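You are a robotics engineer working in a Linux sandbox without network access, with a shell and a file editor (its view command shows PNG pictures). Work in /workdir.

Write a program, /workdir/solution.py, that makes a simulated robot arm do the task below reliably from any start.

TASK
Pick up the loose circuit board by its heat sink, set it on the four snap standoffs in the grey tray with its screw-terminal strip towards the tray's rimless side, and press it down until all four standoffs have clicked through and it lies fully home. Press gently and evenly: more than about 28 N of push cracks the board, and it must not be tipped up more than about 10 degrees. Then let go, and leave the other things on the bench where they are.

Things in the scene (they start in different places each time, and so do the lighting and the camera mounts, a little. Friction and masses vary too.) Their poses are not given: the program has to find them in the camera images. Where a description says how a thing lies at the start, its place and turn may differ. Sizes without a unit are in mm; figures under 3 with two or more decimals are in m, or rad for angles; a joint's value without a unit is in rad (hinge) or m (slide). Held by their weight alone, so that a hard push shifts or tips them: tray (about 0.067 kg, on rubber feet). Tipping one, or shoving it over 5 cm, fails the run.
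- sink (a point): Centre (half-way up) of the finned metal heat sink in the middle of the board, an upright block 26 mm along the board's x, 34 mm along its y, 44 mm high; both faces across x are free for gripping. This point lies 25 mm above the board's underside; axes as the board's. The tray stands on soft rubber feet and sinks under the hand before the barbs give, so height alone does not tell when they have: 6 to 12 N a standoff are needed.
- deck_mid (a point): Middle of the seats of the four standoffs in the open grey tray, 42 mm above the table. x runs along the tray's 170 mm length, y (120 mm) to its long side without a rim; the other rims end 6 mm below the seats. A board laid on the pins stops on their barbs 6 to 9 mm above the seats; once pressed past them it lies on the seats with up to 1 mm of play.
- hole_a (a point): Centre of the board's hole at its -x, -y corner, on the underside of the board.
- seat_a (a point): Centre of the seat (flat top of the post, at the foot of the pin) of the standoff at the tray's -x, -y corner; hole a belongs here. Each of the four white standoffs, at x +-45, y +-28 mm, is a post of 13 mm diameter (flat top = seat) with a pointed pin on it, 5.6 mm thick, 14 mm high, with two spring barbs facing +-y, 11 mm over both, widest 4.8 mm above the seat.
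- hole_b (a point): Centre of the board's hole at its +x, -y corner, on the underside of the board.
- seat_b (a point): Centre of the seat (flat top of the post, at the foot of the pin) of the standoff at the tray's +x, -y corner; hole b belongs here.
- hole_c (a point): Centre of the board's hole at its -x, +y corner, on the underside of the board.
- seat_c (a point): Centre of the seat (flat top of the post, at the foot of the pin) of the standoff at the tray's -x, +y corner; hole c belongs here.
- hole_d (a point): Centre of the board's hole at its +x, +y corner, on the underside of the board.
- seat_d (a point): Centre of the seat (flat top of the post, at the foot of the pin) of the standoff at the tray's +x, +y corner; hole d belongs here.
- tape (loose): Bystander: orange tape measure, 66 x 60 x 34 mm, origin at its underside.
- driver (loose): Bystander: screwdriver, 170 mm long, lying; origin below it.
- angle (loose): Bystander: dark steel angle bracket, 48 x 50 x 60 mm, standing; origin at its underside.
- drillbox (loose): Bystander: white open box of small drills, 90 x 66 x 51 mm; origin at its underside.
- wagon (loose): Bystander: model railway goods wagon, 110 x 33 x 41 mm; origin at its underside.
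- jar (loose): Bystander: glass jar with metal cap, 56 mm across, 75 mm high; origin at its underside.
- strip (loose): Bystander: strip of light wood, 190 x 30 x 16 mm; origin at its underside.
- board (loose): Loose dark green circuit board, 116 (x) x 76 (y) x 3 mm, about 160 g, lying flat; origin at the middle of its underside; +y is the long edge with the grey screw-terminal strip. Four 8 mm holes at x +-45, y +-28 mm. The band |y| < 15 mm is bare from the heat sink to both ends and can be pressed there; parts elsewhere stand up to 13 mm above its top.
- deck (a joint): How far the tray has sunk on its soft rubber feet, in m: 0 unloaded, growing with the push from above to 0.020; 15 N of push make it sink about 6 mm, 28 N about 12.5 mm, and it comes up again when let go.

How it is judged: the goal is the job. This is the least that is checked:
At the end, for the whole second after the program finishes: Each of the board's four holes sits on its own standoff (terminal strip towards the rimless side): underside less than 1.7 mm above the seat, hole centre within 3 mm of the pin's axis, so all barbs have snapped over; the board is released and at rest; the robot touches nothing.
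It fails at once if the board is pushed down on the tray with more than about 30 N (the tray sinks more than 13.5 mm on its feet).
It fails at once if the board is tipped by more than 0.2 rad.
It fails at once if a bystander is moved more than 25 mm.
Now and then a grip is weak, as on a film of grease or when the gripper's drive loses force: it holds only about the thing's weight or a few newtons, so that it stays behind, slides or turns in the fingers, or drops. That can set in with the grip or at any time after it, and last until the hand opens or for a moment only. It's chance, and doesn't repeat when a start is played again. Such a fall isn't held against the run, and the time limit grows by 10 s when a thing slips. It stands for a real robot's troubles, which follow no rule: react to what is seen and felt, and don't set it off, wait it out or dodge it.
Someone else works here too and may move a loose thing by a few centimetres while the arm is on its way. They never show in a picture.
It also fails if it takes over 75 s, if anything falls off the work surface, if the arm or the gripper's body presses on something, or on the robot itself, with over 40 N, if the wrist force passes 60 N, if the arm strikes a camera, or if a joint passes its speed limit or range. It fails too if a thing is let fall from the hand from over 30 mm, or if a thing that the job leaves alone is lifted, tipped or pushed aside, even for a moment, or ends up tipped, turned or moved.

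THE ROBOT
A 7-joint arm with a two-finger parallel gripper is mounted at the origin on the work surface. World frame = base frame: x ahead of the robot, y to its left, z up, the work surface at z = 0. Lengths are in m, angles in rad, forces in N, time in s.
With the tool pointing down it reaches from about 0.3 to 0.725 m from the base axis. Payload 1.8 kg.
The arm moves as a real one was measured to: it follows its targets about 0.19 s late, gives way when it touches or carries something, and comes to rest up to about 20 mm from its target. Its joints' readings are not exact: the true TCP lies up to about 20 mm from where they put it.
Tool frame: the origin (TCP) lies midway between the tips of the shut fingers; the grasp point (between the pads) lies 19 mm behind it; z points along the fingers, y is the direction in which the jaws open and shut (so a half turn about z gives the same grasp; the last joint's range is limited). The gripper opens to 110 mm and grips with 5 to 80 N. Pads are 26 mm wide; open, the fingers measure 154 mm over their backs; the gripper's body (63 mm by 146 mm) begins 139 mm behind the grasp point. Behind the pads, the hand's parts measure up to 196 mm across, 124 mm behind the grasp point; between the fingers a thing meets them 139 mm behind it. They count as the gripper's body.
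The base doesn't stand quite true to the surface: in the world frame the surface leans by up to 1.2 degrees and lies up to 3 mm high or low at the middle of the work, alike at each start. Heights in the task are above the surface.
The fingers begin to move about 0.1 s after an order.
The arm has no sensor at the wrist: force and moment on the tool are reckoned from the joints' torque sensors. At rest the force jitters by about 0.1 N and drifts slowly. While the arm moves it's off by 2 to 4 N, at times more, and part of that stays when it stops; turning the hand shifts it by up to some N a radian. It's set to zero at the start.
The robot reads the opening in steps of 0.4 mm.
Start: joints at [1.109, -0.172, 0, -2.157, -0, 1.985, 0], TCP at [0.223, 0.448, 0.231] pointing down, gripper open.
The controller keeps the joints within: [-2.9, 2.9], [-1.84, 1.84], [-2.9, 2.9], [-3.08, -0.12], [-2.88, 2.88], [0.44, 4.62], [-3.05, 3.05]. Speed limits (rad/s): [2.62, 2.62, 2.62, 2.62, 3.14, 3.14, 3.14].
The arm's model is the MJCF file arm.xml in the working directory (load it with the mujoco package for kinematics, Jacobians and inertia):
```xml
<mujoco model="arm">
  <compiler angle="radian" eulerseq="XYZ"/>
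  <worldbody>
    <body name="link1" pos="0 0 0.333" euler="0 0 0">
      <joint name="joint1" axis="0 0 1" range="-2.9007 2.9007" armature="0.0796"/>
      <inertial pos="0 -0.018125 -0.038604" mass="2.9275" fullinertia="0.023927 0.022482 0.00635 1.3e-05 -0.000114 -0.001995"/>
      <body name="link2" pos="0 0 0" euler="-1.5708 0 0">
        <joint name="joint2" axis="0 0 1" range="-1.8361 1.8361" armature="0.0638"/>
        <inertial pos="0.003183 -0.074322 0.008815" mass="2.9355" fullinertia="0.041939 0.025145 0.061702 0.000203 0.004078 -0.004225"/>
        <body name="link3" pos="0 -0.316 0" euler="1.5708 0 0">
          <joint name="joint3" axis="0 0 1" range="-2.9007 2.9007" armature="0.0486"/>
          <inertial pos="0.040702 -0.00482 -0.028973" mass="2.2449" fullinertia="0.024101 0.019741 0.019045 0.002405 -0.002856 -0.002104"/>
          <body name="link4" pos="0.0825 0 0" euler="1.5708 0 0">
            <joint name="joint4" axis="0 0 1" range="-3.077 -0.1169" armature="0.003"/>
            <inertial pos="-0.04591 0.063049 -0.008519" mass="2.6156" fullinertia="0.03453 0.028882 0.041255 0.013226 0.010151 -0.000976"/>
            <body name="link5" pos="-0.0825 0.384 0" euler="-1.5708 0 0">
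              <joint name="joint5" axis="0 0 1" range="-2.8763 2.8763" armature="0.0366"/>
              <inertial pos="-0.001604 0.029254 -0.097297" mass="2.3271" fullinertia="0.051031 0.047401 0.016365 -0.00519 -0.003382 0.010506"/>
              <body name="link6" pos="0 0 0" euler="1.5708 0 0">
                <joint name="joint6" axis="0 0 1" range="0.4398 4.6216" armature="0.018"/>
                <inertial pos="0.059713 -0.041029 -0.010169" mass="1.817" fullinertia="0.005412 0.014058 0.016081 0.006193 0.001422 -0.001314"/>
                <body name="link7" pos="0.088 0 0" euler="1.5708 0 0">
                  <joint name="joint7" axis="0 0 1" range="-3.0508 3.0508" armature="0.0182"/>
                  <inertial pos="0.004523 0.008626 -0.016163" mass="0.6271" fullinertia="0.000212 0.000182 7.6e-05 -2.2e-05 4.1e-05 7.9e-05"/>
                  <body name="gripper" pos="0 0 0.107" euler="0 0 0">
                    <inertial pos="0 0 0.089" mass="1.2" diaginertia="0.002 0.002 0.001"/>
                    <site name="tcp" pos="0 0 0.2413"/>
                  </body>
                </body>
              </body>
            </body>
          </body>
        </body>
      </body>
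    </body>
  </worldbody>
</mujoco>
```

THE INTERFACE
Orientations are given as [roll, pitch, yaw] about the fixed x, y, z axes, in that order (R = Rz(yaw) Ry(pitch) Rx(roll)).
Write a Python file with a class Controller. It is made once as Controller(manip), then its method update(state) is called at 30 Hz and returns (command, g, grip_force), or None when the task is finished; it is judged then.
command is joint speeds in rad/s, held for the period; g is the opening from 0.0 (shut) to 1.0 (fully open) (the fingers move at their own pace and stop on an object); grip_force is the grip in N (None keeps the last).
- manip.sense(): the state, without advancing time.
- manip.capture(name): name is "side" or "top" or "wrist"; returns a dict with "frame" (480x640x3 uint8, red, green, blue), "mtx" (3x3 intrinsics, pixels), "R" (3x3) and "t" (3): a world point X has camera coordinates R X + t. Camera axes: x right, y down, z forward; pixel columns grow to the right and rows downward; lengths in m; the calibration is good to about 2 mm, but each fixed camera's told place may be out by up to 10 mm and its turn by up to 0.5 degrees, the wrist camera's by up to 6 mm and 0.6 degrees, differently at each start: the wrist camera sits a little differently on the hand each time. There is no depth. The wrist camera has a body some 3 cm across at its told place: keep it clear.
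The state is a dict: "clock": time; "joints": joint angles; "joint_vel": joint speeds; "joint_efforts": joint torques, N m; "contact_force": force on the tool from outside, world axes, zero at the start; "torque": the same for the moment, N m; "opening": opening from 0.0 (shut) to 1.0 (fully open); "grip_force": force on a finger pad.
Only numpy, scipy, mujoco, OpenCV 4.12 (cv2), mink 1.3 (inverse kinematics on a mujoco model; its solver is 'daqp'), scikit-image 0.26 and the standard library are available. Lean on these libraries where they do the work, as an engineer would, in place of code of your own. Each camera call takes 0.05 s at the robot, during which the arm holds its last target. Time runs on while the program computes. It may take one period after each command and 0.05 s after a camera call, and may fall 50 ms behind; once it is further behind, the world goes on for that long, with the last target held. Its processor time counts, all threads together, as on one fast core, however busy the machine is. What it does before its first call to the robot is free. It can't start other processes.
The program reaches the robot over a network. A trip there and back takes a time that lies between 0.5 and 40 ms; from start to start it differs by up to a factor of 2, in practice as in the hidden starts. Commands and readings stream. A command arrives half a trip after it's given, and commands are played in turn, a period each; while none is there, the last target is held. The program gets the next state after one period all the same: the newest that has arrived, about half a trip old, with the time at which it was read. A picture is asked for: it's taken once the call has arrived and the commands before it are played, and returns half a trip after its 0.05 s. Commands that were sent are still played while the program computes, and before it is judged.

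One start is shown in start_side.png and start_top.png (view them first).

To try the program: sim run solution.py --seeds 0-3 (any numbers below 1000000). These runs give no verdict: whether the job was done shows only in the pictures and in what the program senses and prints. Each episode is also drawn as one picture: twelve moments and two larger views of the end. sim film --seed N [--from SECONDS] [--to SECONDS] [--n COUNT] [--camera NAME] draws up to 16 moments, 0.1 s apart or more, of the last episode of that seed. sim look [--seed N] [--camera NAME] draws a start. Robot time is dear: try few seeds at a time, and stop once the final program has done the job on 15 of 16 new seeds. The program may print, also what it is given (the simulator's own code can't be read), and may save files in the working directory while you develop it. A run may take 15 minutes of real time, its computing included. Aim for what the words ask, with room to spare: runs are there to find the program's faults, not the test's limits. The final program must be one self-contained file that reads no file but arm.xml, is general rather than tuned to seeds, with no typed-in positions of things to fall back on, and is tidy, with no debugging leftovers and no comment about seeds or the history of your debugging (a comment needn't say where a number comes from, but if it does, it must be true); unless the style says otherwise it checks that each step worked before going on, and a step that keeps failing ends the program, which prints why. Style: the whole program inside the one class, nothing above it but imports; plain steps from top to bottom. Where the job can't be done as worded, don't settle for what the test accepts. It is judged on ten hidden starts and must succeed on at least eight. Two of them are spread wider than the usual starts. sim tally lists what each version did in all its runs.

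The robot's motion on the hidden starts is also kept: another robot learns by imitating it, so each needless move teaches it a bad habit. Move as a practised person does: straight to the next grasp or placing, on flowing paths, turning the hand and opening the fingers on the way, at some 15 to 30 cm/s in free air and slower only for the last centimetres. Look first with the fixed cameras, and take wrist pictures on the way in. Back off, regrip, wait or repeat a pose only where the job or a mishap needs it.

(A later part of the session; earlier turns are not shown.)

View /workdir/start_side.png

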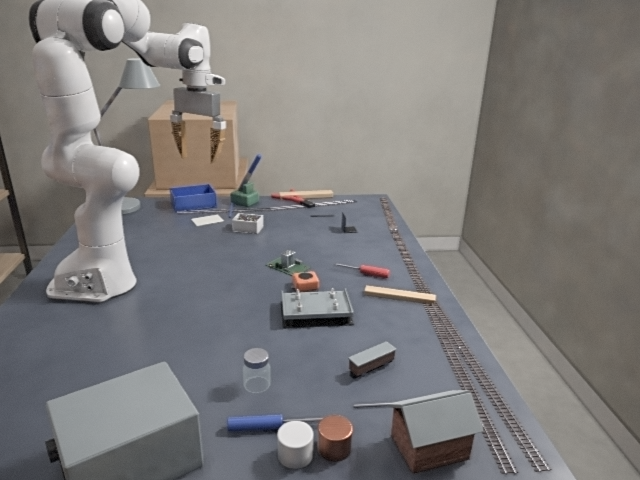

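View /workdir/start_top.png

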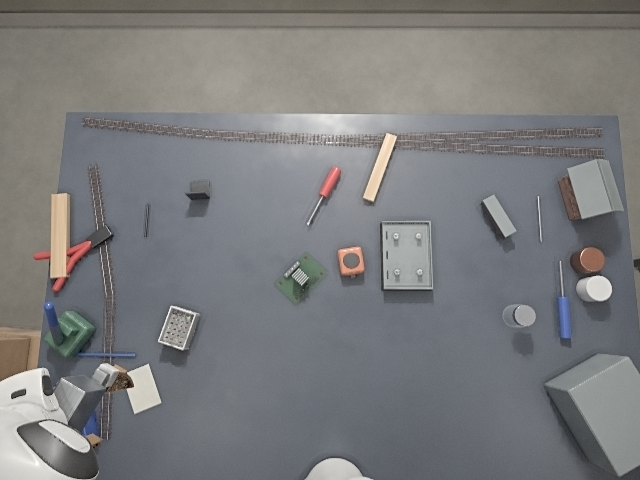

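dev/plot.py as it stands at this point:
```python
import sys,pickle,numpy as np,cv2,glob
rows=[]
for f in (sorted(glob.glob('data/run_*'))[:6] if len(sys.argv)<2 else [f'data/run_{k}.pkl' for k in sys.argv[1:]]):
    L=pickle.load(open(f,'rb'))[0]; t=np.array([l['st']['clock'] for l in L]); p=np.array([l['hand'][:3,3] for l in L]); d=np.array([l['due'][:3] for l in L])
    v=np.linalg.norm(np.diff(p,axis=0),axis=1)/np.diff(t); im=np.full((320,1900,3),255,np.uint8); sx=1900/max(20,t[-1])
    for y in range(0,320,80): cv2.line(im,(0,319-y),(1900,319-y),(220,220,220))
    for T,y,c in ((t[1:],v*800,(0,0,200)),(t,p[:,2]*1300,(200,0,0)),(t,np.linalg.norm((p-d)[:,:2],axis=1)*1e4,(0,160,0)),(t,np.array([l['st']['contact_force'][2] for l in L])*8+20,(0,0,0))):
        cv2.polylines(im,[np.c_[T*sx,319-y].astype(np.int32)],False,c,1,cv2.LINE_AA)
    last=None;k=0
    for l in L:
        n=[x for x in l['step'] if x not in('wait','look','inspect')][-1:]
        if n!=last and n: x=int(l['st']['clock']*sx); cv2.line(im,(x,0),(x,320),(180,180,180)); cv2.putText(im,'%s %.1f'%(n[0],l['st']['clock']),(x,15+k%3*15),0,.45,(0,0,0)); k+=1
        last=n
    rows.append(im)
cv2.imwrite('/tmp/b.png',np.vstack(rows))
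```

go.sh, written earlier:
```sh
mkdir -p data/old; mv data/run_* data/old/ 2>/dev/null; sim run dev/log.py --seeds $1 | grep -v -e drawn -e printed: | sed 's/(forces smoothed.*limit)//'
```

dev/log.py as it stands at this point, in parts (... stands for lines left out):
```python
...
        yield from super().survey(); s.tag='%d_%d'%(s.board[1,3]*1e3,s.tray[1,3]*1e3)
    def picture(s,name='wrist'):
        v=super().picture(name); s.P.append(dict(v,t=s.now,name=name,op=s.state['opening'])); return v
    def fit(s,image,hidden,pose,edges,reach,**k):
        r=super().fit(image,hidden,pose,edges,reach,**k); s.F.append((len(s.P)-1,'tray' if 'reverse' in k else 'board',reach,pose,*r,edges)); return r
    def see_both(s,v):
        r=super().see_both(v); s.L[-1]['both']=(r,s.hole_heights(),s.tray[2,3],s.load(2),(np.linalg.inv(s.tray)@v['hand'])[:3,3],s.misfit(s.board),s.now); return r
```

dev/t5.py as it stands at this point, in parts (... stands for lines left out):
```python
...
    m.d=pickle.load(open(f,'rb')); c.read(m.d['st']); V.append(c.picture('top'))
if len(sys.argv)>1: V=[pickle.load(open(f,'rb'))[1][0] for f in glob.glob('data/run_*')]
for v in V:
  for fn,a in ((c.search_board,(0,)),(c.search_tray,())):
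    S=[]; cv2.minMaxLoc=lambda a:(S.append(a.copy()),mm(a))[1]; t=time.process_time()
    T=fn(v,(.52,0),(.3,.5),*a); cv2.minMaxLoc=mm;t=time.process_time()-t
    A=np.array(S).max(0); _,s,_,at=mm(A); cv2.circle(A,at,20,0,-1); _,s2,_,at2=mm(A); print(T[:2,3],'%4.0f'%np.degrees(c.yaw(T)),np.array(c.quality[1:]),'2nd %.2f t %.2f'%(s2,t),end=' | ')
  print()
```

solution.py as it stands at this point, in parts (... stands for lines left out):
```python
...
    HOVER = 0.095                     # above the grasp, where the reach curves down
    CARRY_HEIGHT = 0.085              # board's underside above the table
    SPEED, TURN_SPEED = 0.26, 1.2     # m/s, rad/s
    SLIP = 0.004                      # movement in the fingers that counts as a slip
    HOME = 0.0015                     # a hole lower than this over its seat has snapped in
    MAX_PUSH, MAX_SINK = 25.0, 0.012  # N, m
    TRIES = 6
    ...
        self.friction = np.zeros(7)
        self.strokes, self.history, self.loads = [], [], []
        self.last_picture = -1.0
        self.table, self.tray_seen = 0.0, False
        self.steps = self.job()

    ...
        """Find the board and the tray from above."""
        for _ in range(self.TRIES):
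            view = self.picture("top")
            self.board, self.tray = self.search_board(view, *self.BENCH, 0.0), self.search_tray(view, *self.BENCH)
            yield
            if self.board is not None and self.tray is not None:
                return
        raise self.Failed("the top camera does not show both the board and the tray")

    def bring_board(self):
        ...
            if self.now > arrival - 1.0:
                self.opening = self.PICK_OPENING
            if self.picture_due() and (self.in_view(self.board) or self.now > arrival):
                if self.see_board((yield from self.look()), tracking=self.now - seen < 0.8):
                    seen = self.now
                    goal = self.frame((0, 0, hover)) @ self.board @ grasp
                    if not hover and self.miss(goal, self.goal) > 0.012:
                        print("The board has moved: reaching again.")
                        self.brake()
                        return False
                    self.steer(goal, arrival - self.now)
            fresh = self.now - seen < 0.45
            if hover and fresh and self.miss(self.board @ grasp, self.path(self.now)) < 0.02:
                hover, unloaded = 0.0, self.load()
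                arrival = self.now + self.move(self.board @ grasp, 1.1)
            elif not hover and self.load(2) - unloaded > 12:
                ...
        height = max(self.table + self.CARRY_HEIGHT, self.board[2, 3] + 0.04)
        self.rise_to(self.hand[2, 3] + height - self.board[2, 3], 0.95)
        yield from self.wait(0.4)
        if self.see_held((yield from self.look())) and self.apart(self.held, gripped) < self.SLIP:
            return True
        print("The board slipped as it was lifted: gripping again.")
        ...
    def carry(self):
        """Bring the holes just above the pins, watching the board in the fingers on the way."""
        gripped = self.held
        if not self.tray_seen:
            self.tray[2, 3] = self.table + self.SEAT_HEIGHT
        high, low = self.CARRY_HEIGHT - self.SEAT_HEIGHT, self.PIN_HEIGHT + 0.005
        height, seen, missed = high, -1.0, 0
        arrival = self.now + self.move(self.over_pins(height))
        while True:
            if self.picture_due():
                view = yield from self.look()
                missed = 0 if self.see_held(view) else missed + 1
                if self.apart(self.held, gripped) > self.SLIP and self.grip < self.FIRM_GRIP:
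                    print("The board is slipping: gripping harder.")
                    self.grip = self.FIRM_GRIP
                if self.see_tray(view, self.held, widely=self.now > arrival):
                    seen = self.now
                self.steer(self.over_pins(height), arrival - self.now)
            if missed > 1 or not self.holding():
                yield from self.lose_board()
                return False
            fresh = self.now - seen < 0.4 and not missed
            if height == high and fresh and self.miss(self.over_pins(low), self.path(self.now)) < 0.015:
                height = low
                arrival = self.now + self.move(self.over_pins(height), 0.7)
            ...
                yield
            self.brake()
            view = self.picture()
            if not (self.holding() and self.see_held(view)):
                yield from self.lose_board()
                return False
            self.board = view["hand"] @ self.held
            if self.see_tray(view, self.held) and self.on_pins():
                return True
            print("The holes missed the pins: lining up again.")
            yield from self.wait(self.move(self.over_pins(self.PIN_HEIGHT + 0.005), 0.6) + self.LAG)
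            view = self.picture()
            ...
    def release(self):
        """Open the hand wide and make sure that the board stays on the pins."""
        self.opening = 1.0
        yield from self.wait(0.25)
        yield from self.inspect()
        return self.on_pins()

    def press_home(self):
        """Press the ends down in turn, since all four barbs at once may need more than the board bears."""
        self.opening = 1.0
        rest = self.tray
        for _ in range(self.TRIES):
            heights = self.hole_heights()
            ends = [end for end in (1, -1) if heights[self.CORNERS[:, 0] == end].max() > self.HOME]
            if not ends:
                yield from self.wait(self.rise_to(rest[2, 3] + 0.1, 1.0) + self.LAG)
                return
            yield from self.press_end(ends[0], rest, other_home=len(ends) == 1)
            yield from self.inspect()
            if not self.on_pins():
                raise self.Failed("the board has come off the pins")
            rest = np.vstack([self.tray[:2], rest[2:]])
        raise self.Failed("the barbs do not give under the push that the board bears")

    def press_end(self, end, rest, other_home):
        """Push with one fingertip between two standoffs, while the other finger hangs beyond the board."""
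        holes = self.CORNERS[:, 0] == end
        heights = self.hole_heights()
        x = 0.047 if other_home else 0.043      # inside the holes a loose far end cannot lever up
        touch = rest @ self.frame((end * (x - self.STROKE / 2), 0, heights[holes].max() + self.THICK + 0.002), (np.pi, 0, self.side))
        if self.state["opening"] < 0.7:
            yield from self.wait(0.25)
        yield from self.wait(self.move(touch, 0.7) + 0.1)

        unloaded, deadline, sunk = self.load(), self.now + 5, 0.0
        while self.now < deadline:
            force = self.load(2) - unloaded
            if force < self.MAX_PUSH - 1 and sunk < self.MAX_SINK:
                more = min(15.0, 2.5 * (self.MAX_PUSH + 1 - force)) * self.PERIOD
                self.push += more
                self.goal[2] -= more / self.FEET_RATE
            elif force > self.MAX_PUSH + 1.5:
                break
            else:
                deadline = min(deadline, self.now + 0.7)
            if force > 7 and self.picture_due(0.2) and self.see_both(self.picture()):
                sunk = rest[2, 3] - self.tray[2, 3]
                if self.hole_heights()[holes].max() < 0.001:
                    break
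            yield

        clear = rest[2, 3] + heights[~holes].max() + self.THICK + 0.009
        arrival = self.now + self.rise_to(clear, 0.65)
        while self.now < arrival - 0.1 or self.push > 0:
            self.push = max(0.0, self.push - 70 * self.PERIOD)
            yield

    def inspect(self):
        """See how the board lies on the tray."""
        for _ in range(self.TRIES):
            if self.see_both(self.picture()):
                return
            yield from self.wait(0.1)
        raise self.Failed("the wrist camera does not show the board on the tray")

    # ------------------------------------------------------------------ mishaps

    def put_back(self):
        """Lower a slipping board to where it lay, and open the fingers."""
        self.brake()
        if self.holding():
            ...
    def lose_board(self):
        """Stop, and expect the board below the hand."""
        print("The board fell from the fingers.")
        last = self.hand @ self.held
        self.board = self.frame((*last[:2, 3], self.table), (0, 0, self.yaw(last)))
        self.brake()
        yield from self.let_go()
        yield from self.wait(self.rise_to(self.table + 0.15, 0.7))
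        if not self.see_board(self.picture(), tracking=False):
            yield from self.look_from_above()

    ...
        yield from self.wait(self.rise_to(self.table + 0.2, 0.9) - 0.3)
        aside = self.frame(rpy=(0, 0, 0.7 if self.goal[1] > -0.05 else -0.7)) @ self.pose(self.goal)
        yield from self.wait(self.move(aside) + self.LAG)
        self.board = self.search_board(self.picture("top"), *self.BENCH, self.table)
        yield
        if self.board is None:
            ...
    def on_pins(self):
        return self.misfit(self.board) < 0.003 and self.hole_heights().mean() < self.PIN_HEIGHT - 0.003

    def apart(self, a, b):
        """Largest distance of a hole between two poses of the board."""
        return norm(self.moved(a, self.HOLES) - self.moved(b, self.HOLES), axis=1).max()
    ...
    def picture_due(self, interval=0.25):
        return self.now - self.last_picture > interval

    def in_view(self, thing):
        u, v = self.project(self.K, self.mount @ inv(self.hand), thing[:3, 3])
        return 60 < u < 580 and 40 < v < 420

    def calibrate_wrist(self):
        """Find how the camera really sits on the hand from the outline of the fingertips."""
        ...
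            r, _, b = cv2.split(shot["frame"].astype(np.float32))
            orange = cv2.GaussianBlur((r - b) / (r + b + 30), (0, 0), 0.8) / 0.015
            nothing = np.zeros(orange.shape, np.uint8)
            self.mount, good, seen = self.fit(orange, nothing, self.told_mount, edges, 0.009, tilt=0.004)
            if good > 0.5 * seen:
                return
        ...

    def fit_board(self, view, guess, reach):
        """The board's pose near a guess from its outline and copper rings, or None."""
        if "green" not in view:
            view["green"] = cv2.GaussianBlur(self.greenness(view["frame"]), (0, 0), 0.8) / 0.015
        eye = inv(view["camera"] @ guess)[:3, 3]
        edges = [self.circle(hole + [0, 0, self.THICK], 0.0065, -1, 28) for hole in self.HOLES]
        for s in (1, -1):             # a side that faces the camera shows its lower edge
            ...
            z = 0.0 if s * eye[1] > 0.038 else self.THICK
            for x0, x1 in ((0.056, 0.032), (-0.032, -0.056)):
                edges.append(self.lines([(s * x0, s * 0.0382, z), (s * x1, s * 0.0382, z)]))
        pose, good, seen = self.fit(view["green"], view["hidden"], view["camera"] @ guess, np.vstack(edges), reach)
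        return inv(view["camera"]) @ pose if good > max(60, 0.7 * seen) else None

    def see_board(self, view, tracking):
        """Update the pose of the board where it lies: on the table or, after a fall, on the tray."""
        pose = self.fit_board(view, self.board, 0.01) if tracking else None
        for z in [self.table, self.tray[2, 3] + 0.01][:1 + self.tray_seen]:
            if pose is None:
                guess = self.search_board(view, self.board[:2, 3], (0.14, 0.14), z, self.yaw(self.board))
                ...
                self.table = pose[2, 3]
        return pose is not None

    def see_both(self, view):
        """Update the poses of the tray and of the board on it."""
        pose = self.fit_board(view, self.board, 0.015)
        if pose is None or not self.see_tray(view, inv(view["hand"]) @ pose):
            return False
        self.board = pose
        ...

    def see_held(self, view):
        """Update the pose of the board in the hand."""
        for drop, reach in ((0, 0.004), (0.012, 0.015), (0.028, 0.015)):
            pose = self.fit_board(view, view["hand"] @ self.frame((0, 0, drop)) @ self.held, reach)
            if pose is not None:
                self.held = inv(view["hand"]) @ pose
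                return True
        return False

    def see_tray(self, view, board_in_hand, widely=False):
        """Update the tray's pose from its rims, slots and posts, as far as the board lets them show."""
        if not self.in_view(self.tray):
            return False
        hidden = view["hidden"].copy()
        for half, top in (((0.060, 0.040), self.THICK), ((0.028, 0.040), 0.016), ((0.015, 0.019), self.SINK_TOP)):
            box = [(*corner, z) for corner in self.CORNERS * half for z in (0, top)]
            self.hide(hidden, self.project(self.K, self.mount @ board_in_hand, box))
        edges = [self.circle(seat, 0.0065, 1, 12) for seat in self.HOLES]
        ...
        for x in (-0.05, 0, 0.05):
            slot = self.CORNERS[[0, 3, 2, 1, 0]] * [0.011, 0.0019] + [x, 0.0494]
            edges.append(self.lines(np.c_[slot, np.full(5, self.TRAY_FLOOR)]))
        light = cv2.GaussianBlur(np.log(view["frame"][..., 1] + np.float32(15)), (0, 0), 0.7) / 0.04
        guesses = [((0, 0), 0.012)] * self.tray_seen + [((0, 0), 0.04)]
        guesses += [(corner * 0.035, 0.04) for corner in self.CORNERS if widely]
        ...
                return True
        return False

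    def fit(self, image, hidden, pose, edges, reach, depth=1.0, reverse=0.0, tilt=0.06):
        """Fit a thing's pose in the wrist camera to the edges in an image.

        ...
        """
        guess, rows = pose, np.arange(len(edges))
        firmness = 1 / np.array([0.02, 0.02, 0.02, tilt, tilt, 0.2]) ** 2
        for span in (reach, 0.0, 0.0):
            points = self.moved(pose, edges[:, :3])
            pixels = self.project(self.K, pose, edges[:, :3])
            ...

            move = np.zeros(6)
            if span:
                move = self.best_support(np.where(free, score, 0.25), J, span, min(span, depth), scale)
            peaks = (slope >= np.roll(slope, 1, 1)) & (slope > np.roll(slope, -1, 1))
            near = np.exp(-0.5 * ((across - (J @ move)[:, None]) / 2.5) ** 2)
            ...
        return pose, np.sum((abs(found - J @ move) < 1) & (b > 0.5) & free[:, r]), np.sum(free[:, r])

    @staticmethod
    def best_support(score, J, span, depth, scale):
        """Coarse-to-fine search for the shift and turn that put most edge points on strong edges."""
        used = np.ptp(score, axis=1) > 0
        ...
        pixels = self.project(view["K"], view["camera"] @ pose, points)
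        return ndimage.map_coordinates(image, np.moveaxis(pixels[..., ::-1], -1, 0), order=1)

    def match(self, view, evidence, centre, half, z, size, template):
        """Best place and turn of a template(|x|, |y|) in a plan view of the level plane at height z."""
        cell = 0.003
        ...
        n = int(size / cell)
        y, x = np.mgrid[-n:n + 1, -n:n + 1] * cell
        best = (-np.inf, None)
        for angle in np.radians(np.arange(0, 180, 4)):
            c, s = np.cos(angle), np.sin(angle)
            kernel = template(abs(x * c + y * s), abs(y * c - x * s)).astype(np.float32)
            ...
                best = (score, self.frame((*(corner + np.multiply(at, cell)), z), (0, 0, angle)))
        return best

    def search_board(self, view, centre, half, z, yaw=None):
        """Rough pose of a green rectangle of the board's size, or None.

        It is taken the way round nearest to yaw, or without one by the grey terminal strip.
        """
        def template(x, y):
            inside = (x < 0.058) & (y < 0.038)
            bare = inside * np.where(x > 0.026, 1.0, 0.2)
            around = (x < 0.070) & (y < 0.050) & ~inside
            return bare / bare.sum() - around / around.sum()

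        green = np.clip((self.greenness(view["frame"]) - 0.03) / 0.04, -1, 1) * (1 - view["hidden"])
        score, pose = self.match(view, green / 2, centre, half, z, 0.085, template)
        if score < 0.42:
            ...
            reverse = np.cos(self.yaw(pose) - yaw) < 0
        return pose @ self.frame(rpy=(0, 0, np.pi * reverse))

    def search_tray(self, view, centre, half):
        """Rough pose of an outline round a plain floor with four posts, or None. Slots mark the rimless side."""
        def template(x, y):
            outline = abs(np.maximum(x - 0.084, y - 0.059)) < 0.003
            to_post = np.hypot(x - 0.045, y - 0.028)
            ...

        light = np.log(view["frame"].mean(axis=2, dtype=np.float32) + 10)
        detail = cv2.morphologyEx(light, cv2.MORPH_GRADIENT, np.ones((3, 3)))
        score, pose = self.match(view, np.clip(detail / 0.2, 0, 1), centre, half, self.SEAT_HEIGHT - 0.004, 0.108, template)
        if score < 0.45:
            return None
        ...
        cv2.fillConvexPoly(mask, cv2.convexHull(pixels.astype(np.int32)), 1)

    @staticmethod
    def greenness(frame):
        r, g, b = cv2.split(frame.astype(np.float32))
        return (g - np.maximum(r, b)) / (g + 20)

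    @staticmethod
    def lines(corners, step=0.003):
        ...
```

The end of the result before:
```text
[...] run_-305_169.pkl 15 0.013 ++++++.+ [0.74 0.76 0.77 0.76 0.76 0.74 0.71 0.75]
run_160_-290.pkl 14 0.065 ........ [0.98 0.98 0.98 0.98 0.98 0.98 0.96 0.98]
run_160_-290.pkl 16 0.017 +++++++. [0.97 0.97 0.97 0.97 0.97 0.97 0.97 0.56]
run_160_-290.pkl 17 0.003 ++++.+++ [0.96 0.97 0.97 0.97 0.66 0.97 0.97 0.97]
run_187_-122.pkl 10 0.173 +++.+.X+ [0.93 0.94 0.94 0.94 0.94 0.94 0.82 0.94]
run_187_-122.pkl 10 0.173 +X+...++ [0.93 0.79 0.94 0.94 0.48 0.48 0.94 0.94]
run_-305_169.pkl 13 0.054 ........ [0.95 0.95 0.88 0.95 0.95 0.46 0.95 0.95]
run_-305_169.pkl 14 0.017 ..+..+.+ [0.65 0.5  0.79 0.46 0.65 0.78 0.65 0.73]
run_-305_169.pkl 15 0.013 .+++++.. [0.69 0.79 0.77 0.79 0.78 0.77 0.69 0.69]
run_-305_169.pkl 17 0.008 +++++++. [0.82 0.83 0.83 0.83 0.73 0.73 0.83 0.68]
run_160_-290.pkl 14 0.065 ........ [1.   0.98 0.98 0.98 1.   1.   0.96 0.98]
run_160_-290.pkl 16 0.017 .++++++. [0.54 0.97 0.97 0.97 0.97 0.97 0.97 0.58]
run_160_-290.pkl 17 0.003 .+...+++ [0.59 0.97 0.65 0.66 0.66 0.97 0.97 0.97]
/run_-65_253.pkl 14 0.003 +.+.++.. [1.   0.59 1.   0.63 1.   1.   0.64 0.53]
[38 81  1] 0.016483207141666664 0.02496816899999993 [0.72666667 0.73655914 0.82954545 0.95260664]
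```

```bash
cd /workdir; export OMP_NUM_THREADS=1; sed -i 's/for span in (reach, 0.0, 0.0):/for span in (reach, 0.018 * (reach > 0.03), 0.0):/' solution.py; v=1 python dev/bench.py solution | sed 's/np.int64//g' | sort | uniq -w 30; sed 's#/ 0.04$#/ 0.025#' solution.py > dev/alt.py; python dev/bench.py alt; sed 's#reverse=0.5#reverse=0.2#' solution.py > dev/alt.py; python dev/bench.py alt
```

```text
-305_169.pkl 13 ((68), (73)) [-1.4 -1.5 -0.5] [ 0.1 -0.8  0. ]
-305_169.pkl 13 ((69), (73)) [-1.4 -1.5 -0.5] [ 0.1 -0.7  0. ]
-305_169.pkl 16 ((127), (185)) [ 1.2 -2.5 -0.1] [-0.1  0.7 -0.2]
-305_169.pkl 17 ((123), (176)) [-1.  -2.8 -0.1] [-0.2 -2.7  0. ]
160_-290.pkl 14 ((45), (46)) [ 2.8 -0.4  3.4] [-0.3  0.5 -0.3]
160_-290.pkl 14 ((45), (47)) [ 3.3 -1.   2.9] [ 0.2  1.2 -0. ]
160_-290.pkl 14 ((46), (47)) [ 2.8 -0.4  3.3] [-0.3  0.5 -0.3]
160_-290.pkl 14 ((47), (48)) [ 2.9 -0.6  3.3] [-0.1  0.8 -0.2]
187_-122.pkl 10 ((136), (145)) [5.  0.8 3.3] [ 0.6 -1.  -0.1]
187_-122.pkl 10 ((137), (146)) [5.  0.8 3.2] [ 0.7 -1.  -0.1]
[ 20 100] 0.02237125918333333 0.05313580099999998 [0.72972973 0.74834806 0.81818182 0.95734597]
run_-305_169.pkl 13 0.054 ........ [0.95 0.95 0.93 0.95 0.95 0.95 0.95 0.95]
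run_-305_169.pkl 16 0.006 +++++.++ [0.78 0.76 0.74 0.74 0.77 0.69 0.74 0.73]
run_-305_169.pkl 17 0.008 +++.++++ [0.82 0.82 0.83 0.7  0.83 0.84 0.82 0.82]
run_160_-290.pkl 14 0.065 ........ [0.98 0.98 0.98 0.98 0.98 0.98 0.96 0.98]
run_187_-122.pkl 10 0.173 +++.+.++ [0.93 0.94 0.94 0.94 0.94 0.94 0.93 0.92]
run_187_-122.pkl 10 0.173 +++.+.++ [0.94 0.94 0.94 0.94 0.94 0.94 0.94 0.93]
run_-305_169.pkl 13 0.054 ........ [0.95 0.95 0.95 0.95 0.95 0.53 0.95 0.95]
run_-305_169.pkl 14 0.017 ++++.+++ [0.78 0.77 0.78 0.78 0.67 0.78 0.76 0.78]
run_160_-290.pkl 14 0.065 ........ [1.   0.98 0.98 0.98 1.   1.   0.96 0.98]
[ 19 101] 0.02151692236666667 0.032039285 [0.74054054 0.76388889 0.82954545 0.95238095]
run_187_-122.pkl 10 0.173 +++.+.++ [0.93 0.93 0.94 0.94 0.94 0.94 0.93 0.94]
run_-305_169.pkl 13 0.054 ........ [0.95 0.95 0.95 0.95 0.95 0.95 0.95 0.95]
run_-305_169.pkl 17 0.008 ++.+++++ [0.82 0.82 0.69 0.82 0.81 0.82 0.82 0.82]
run_160_-290.pkl 14 0.065 ........ [0.98 0.98 0.98 0.98 0.98 0.98 0.96 0.98]
[ 19 101] 0.02145892033333333 0.031364684000000004 [0.7311828  0.74213836 0.81818182 0.95260664]
```

```bash
cd /workdir; python - <<'E'
s=open('solution.py').read()
def rep(a,b):
    global s
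    assert s.count(a)==1,(a,s.count(a)); s=s.replace(a,b)
def between(a,b,new):
    global s
    i=s.index(a); j=s.index(b,i); s=s[:i]+new+s[j:]
rep("self.table, self.tray_seen = 0.0, False","self.table, self.tray_seen, self.dropped = 0.0, False, False")
rep("""            if self.board is not None and self.tray is not None:
                return""","""            if self.board is not None and self.tray is not None:
                self.surveyed = self.board
                return""")
rep("""                if self.see_board((yield from self.look()), tracking=self.now - seen < 0.8):
""","""                view = yield from self.look()
                if self.see_board(view, tracking=self.now - seen < 0.8, widely=self.now > arrival):
""")
rep("""                    self.steer(goal, arrival - self.now)
""","""                    self.steer(goal, arrival - self.now)
            elif self.picture_due() and not self.tray_seen and self.in_view(self.tray, margin=130):
                self.see_tray((yield from self.look()))
""")
rep("self.path(self.now)) < 0.02:","self.path(self.now)) < 0.025:")
rep("and self.apart(self.held, gripped) < self.SLIP:","and not self.slipped(gripped):")
rep("if self.apart(self.held, gripped) > self.SLIP and","if self.slipped(gripped) and")
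rep("    SLIP = 0.004                      # movement in the fingers that counts as a slip\n","")
rep("    HOME = 0.0015 ","    RETREAT = 0.1                     # fingertips above the seats at the end\n    HOME = 0.0015 ")
between("    def apart(","    def miss(",'''    def slipped(self, gripped):
        """Whether the board has slid or turned in the fingers since it sat as gripped."""
        change = inv(gripped) @ self.held
        return norm(change[:3, 3]) > 0.004 or Rotation.from_matrix(change[:3, :3]).magnitude() > 0.08

''')
rep("""        if not self.tray_seen:
            self.tray[2, 3] = self.table + self.SEAT_HEIGHT
""","""        if not self.tray_seen:        # the top camera's error at the board is a hint to that at the tray
            hint = 0.6 * np.clip((self.board - self.surveyed)[:2, 3], -0.03, 0.03)
            self.tray[:3, 3] += (*hint, self.table + self.SEAT_HEIGHT - self.tray[2, 3])
            self.surveyed = self.board
""")
rep("height, seen, missed = high, -1.0, 0","height, seen = high, -1.0")
rep("missed = 0 if self.see_held(view) else missed + 1","board_seen = self.see_held(view)")
rep("widely=self.now > arrival):\n                    seen = self.now\n                self.steer(self.over","widely=self.now > arrival) and board_seen:\n                    seen = self.now\n                self.steer(self.over")
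rep("if missed > 1 or not self.holding():","if not self.holding():")
rep("fresh = self.now - seen < 0.4 and not missed","fresh = self.now - seen < 0.4")
rep("self.path(self.now)) < 0.015:","self.path(self.now)) < 0.025:")
rep("""            if not (self.holding() and self.see_held(view)):
                yield from self.lose_board()
                return False
            self.board = view["hand"] @ self.held
            if self.see_tray(view, self.held) and self.on_pins():
                return True
""","""            if not self.holding():
                yield from self.lose_board()
                return False
            self.see_held(view)
            self.see_tray(view, self.held)
            self.board = view["hand"] @ self.held
            if self.on_pins():
                return True
""")
between("    def press_home(","    # ------------------------------------------------------------------ mishaps",'''    def press_home(self):
        """Press the ends down in turn, since all four barbs at once may need more than the board bears."""
        self.opening = 1.0
        for _ in range(self.TRIES):
            heights = self.hole_heights()
            ends = [end for end in (1, -1) if heights[self.CORNERS[:, 0] == end].max() > self.HOME]
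            if not ends:
                if self.goal[2] < self.tray[2, 3] + self.RETREAT / 2:
                    self.rise_to(self.tray[2, 3] + self.RETREAT, 1.0)
                yield from self.wait(max(start + duration for start, duration, _ in self.strokes) + self.LAG - self.now)
                return
            yield from self.press_end(ends[0], last=len(ends) == 1)
            yield from self.inspect()
            if not self.on_pins():
                raise self.Failed("the board has come off the pins")
        raise self.Failed("the barbs do not give under the push that the board bears")

    def press_end(self, end, last):
        """Push with one fingertip between two standoffs, while the other finger hangs beyond the board."""
        rest, heights, holes = self.tray, self.hole_heights(), self.CORNERS[:, 0] == end
        x = 0.047 if last else 0.043  # a push inside the holes cannot lever up a loose far end
        spot = (end * (x - self.STROKE / 2), 0, heights[holes].max() + self.THICK + 0.002)
        while self.state["opening"] < 0.9 and self.now < self.last_picture + 1:
            yield
        yield from self.wait(self.move(rest @ self.frame(spot, (np.pi, 0, self.side)), 0.7) + 0.05)

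        unloaded, deadline, sunk = self.load(), self.now + 5, 0.0
        while self.now < deadline:
            force = self.load(2) - unloaded
            if force < self.MAX_PUSH - 1 and sunk < self.MAX_SINK:
                more = min(25.0 if force < 4 else 14.0, 2.5 * (self.MAX_PUSH + 1 - force)) * self.PERIOD
                self.push += more
                self.goal[2] -= more / self.FEET_RATE
            elif force > self.MAX_PUSH + 1.5:
                break
            else:
                deadline = min(deadline, self.now + 0.7)
            if force > 7 and self.picture_due(0.2) and self.see_both(self.picture()):
                sunk = rest[2, 3] - self.tray[2, 3]
                if self.hole_heights()[holes].max() < 0.001:
                    break
            yield

        if last:
            self.rise_to(rest[2, 3] + self.RETREAT, 1.2)
        else:
            self.rise_to(rest[2, 3] + heights[~holes].max() + self.THICK + 0.009, 0.65)
        clear = self.now + 0.5
        while self.now < clear or self.push > 0:
            self.push = max(0.0, self.push - 80 * self.PERIOD)
            yield
        self.tray = rest

    def inspect(self):
        """See how the board lies on the tray."""
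        for _ in range(self.TRIES):
            if self.see_both((yield from self.look())):
                return
            yield from self.wait(0.1)
        raise self.Failed("the wrist camera does not show the board on the tray")

''')
rep("        yield from self.wait(0.25)\n        yield from self.inspect()","        yield from self.wait(0.3)\n        yield from self.inspect()")
rep("""        last = self.hand @ self.held
""","""        self.dropped = True
        last = self.hand @ self.held
""")
rep("self.see_board(self.picture(), tracking=False)","self.see_board(self.picture(), tracking=False, widely=True)")
rep("""    def in_view(self, thing):
        u, v = self.project(self.K, self.mount @ inv(self.hand), thing[:3, 3])
        return 60 < u < 580 and 40 < v < 420
""","""    def in_view(self, thing, margin=60):
        pixel = self.project(self.K, self.mount @ inv(self.hand), thing[:3, 3])
        return np.all(pixel > margin) and np.all(pixel < np.subtract((640, 480), margin))
""")
rep("""        if "green" not in view:
            view["green"] = cv2.GaussianBlur(self.greenness(view["frame"]), (0, 0), 0.8) / 0.015
""","")
rep("""self.fit(view["green"], view["hidden"], view["camera"] @ guess, np.vstack(edges), reach)""","""self.fit(self.greenness(view) / 0.015, view["hidden"], view["camera"] @ guess, np.vstack(edges), reach, 1.5 * reach)""")
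rep("max(60, 0.7 * seen)","max(55, 0.62 * seen)")
between("    def see_board(","    def see_both",'''    def see_board(self, view, tracking, widely):
        """Update the pose of the board where it lies: on the table or, after a fall, on something."""
        pose = self.fit_board(view, self.board, 0.008) if tracking else None
        turns = self.yaw(self.board) + np.radians(np.arange(-90, 90, 5) if widely else np.arange(-20, 21, 5))
        for z in (self.table, self.table + 0.045) if self.dropped else (self.table,):
            if pose is None:
                guess = self.search_board(view, self.board[:2, 3], (0.16, 0.16) if widely else (0.13, 0.13), z, turns)
                pose = None if guess is None else self.fit_board(view, guess, 0.016)
        if pose is not None:
            self.board = pose
            if not self.dropped and pose[2, 3] < self.table + 0.025:
                self.table = pose[2, 3]
        return pose is not None

''')
rep("pose = self.fit_board(view, self.board, 0.015)\n        if pose is None or","pose = self.fit_board(view, self.board, 0.01)\n        if pose is None or")
rep("""        for drop, reach in ((0, 0.004), (0.012, 0.015), (0.028, 0.015)):
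            pose = self.fit_board(view, view["hand"] @ self.frame((0, 0, drop)) @ self.held, reach)
""","""        for slide, turn, reach in ((0, 0, 0.004), (0.016, 0, 0.012), (0.008, 0.2, 0.012), (0.008, -0.2, 0.012)):
            pose = self.fit_board(view, view["hand"] @ self.frame((0, 0, slide), (0, turn, 0)) @ self.held, reach)
""")
rep("def see_tray(self, view, board_in_hand, widely=False):","def see_tray(self, view, board_in_hand=None, widely=False):")
rep("""        for half, top in (((0.060, 0.040), self.THICK), ((0.028, 0.040), 0.016), ((0.015, 0.019), self.SINK_TOP)):
""","""        blocks = ((0.060, 0.040), self.THICK), ((0.028, 0.040), 0.016), ((0.015, 0.019), self.SINK_TOP)
        for half, top in blocks if board_in_hand is not None else ():
""")
between("        light = cv2.GaussianBlur(np.log","    def fit(self",'''        light = cv2.GaussianBlur(np.log(view["frame"][..., 1] + np.float32(15)), (0, 0), 0.7) / 0.028
        guesses = [((0, 0), 0.01)] if self.tray_seen else []
        guesses += [((0, 0), 0.04)] + [(corner * 0.035, 0.04) for corner in self.CORNERS if widely]
        best, share = None, 0.6 if self.tray_seen or widely else 0.72
        for shift, reach in guesses:
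            guess = view["camera"] @ self.tray @ self.frame((*shift, 0))
            pose, good, seen = self.fit(light, hidden, guess, np.vstack(edges), reach, 0.012, reverse=0.4)
            pose = inv(view["camera"]) @ pose
            if good > max(90, share * seen) and abs(pose[2, 3] - self.tray[2, 3]) < 0.02:
                best, share = pose, good / seen
            if share > 0.75:
                break
        if best is not None:
            self.tray, self.tray_seen = best, True
        return best is not None

''')
rep("edges, reach, depth=1.0, reverse","edges, reach, depth, reverse")
rep("J, span, min(span, depth), scale)","J, span, depth, scale)")
rep("edges, 0.009, tilt=0.004)","edges, 0.009, 0.009, tilt=0.004)")
rep("(b > 0.5)","(b > 0.4)")
# plan-view search with explicit turns
rep("def match(self, view, evidence, centre, half, z, size, template):","def match(self, view, evidence, centre, half, z, turns, size, template):")
rep("for angle in np.radians(np.arange(0, 180, 4)):","for angle in turns:")
rep("self.SEAT_HEIGHT - 0.004, 0.108, template)","self.SEAT_HEIGHT - 0.004, self.HALF_TURN, 0.108, template)")
rep("    BENCH = ","    HALF_TURN = np.radians(np.arange(0, 180, 4))\n    BENCH = ")
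between("    def search_board(","        def template(x, y):\n            inside",'''    def search_board(self, view, centre, half, z, turns):
        """Rough pose of a green rectangle of the board's size, or None."""
''')
between("        green = np.clip((self.greenness","    def search_tray",'''        green = np.clip((self.greenness(view) - 0.03) / 0.08, -0.5, 0.5) * (1 - view["hidden"])
        score, pose = self.match(view, green, centre, half, z, turns, 0.085, template)
        return pose if score > 0.42 else None

    def survey_board(self, view):
        """Rough pose of the board anywhere on the bench, or None. The grey terminal strip marks its +y edge."""
        pose = self.search_board(view, *self.BENCH, self.table, self.HALF_TURN)
        if pose is None:
            return None
        grey = view["frame"].min(axis=2).astype(np.float32)
        strip = np.array([[(x, y, 0.015) for x in np.linspace(-0.022, 0.022, 19)] for y in (0.029, 0.031, 0.033)])
        near, far = (np.percentile(self.sample(view, grey, pose, strip * [1, s, 1]), 35, axis=1).max() for s in (1, -1))
        return pose @ self.frame(rpy=(0, 0, np.pi * (far > near)))

''')
rep("self.search_board(view, *self.BENCH, 0.0), self.search_tray(view, *self.BENCH)","self.survey_board(view), self.survey_tray(view)")
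rep("self.search_board(self.picture(\"top\"), *self.BENCH, self.table)","self.survey_board(self.picture(\"top\"))")
rep("def search_tray(self, view, centre, half):","def survey_tray(self, view):")
rep("np.clip(detail / 0.2, 0, 1), centre, half,","np.clip(detail / 0.2, 0, 1), *self.BENCH,")
rep("""    def greenness(frame):
        r, g, b = cv2.split(frame.astype(np.float32))
        return (g - np.maximum(r, b)) / (g + 20)
""","""    def greenness(view):
        if "green" not in view:
            r, g, b = (channel.astype(np.float32) for channel in cv2.split(view["frame"]))
            view["green"] = cv2.GaussianBlur((g - np.maximum(r, b)) / (g + 20), (0, 0), 0.8)
        return view["green"]
""")
open('solution.py','w').write(s)
d=open('dev/log.py').read()
d=d.replace("edges,reach,**k","edges,reach,depth,**k"); open('dev/log.py','w').write(d)
E
sed -i 's/(c.search_board,(0,)),(c.search_tray,())/(c.survey_board,()),(c.survey_tray,())/; s/fn(v,(.52,0),(.3,.5),\*a)/fn(v)/; s/np.array(c.quality\[1:\])/"%.2f"%s/' dev/t5.py; export OMP_NUM_THREADS=1; python dev/t5.py; python dev/bench.py solution; sh dev/go.sh 4-11; python dev/plot.py
```

View /tmp/b.png

```text
[ 0.51 -0.09]  -24 0.86 2nd 0.34 t 0.13 | [0.49 0.11]  -12 0.83 2nd 0.36 t 0.15 | 
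[0.51 0.26]  -28 0.81 2nd 0.34 t 0.13 | [ 0.52 -0.21]   -4 0.82 2nd 0.35 t 0.15 | 
[0.5 0.1] -128 0.78 2nd 0.34 t 0.13 | [ 0.57 -0.1 ]  -20 0.83 2nd 0.32 t 0.15 | 
[ 0.57 -0.1 ] -120 0.84 2nd 0.33 t 0.13 | [0.52 0.21]  -16 0.80 2nd 0.35 t 0.15 | 
[0.48 0.14]   -8 0.85 2nd 0.32 t 0.12 | [ 0.57 -0.21]   16 0.85 2nd 0.35 t 0.15 | 
[ 0.5  -0.17]   64 0.80 2nd 0.34 t 0.12 | [0.51 0.13]   12 0.81 2nd 0.29 t 0.15 | 
[0.52 0.15]   48 0.76 2nd 0.33 t 0.12 | [ 0.54 -0.16]  -20 0.82 2nd 0.30 t 0.14 | 
[0.58 0.26]  -84 0.79 2nd 0.34 t 0.12 | [ 0.48 -0.14]  -24 0.87 2nd 0.34 t 0.14 | 
[ 0.58 -0.05]   68 0.84 2nd 0.32 t 0.12 | [0.54 0.23]  -16 0.83 2nd 0.38 t 0.15 | 
[ 0.48 -0.13]   52 0.81 2nd 0.33 t 0.12 | [0.56 0.23]  -12 0.85 2nd 0.34 t 0.14 | 
[ 0.63 -0.15]  -60 0.79 2nd 0.35 t 0.13 | [0.57 0.24]   20 0.84 2nd 0.38 t 0.15 | 
[0.44 0.2 ]  -60 0.82 2nd 0.34 t 0.13 | [ 0.66 -0.09]  -24 0.84 2nd 0.36 t 0.15 | 
[0.45 0.22]   32 0.81 2nd 0.36 t 0.12 | [ 0.6 -0.2]   -8 0.82 2nd 0.35 t 0.15 | 
[ 0.53 -0.13]  140 0.82 2nd 0.34 t 0.13 | [0.57 0.11]   -8 0.84 2nd 0.36 t 0.14 | 
[ 0.57 -0.12]  -92 0.80 2nd 0.33 t 0.12 | [0.51 0.08]  -24 0.81 2nd 0.34 t 0.15 | 
[ 0.54 -0.26]   -4 0.74 2nd 0.31 t 0.12 | [0.44 0.26]  -24 0.80 2nd 0.34 t 0.14 | 
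[0.59 0.16]  -28 0.82 2nd 0.35 t 0.12 | [ 0.45 -0.29]  -20 0.80 2nd 0.32 t 0.14 | 
[ 0.59 -0.3 ]   96 0.80 2nd 0.33 t 0.12 | [0.46 0.17]    4 0.80 2nd 0.30 t 0.14 | 
[ 0.46 -0.07]    4 0.80 2nd 0.32 t 0.12 | [0.51 0.25]   24 0.77 2nd 0.31 t 0.14 | 
[0.52 0.19]   84 0.80 2nd 0.34 t 0.12 | [ 0.5  -0.12]    4 0.83 2nd 0.32 t 0.14 | 
seed 4: ran (21.21 s, 0.54 s of it while the program computed)
  peaks : {'wrist_N': 19.66, 'joint_speed': 0.58}
    Stopped: the wrist camera does not show the board on the tray
    log 102_-100
seed 5: ran (19.64 s, 0.42 s of it while the program computed)
  peaks : {'wrist_N': 31.05, 'joint_speed': 0.29}
    Done: the board lies home on all four standoffs.
    log -94_111
seed 6: ran (16.26 s, 0.42 s of it while the program computed)
  peaks : {'wrist_N': 16.69, 'joint_speed': 0.22}
    Done: the board lies home on all four standoffs.
    log 259_-211
seed 7: ran (16.74 s, 0.39 s of it while the program computed)
  peaks : {'wrist_N': 16.43, 'joint_speed': 0.42}
    Done: the board lies home on all four standoffs.
    log -103_207
seed 8: ran (16.12 s, 0.32 s of it while the program computed)
  peaks : {'wrist_N': 18.58, 'joint_speed': 0.27}; upsets: ['board was moved 16 mm at 2.0 s']
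    Done: the board lies home on all four standoffs.
    log 142_-206
seed 9: ran (16.13 s, 0.38 s of it while the program computed)
  peaks : {'wrist_N': 13.4, 'joint_speed': 0.45}; upsets: ['board was moved 22 mm at 3.0 s']
    Done: the board lies home on all four standoffs.
    log -169_133
seed 10: ran (15.42 s, 0.32 s of it while the program computed)
  peaks : {'wrist_N': 14.78, 'joint_speed': 0.44}
    Done: the board lies home on all four standoffs.
    log 151_-163
seed 11: ran (15.98 s, 0.32 s of it while the program computed)
  peaks : {'wrist_N': 19.52, 'joint_speed': 0.39}
    Done: the board lies home on all four standoffs.
    log 259_-137
8 run
multiprocessing.pool.RemoteTraceback: 
"""
Traceback (most recent call last):
  File "/workdir/dev/bench.py", line 23, in go
    res.append((0 if not ok else 1 if e<.009 else 2,t,Q[-1][0]/max(1,Q[-1][1])))
                                                      ~^^^^
IndexError: list index out of range
"""

The above exception was the direct cause of the following exception:

Traceback (most recent call last):
  File "/workdir/dev/bench.py", line 26, in <module>
    with Pool(4) as p: R=sum(p.map(go,glob.glob('data/run_*')+(glob.glob('data/old/run_*') if len(sys.argv)>2 else [])),[])
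                             ~~~~~^^^^^^^^^^^^^^^^^^^^^^^^^^^^^^^^^^^^^^^^^^^^^^^^^^^^^^^^^^^^^^^^^^^^^^^^^^^^^^^^^^^^^
IndexError: list index out of range
```

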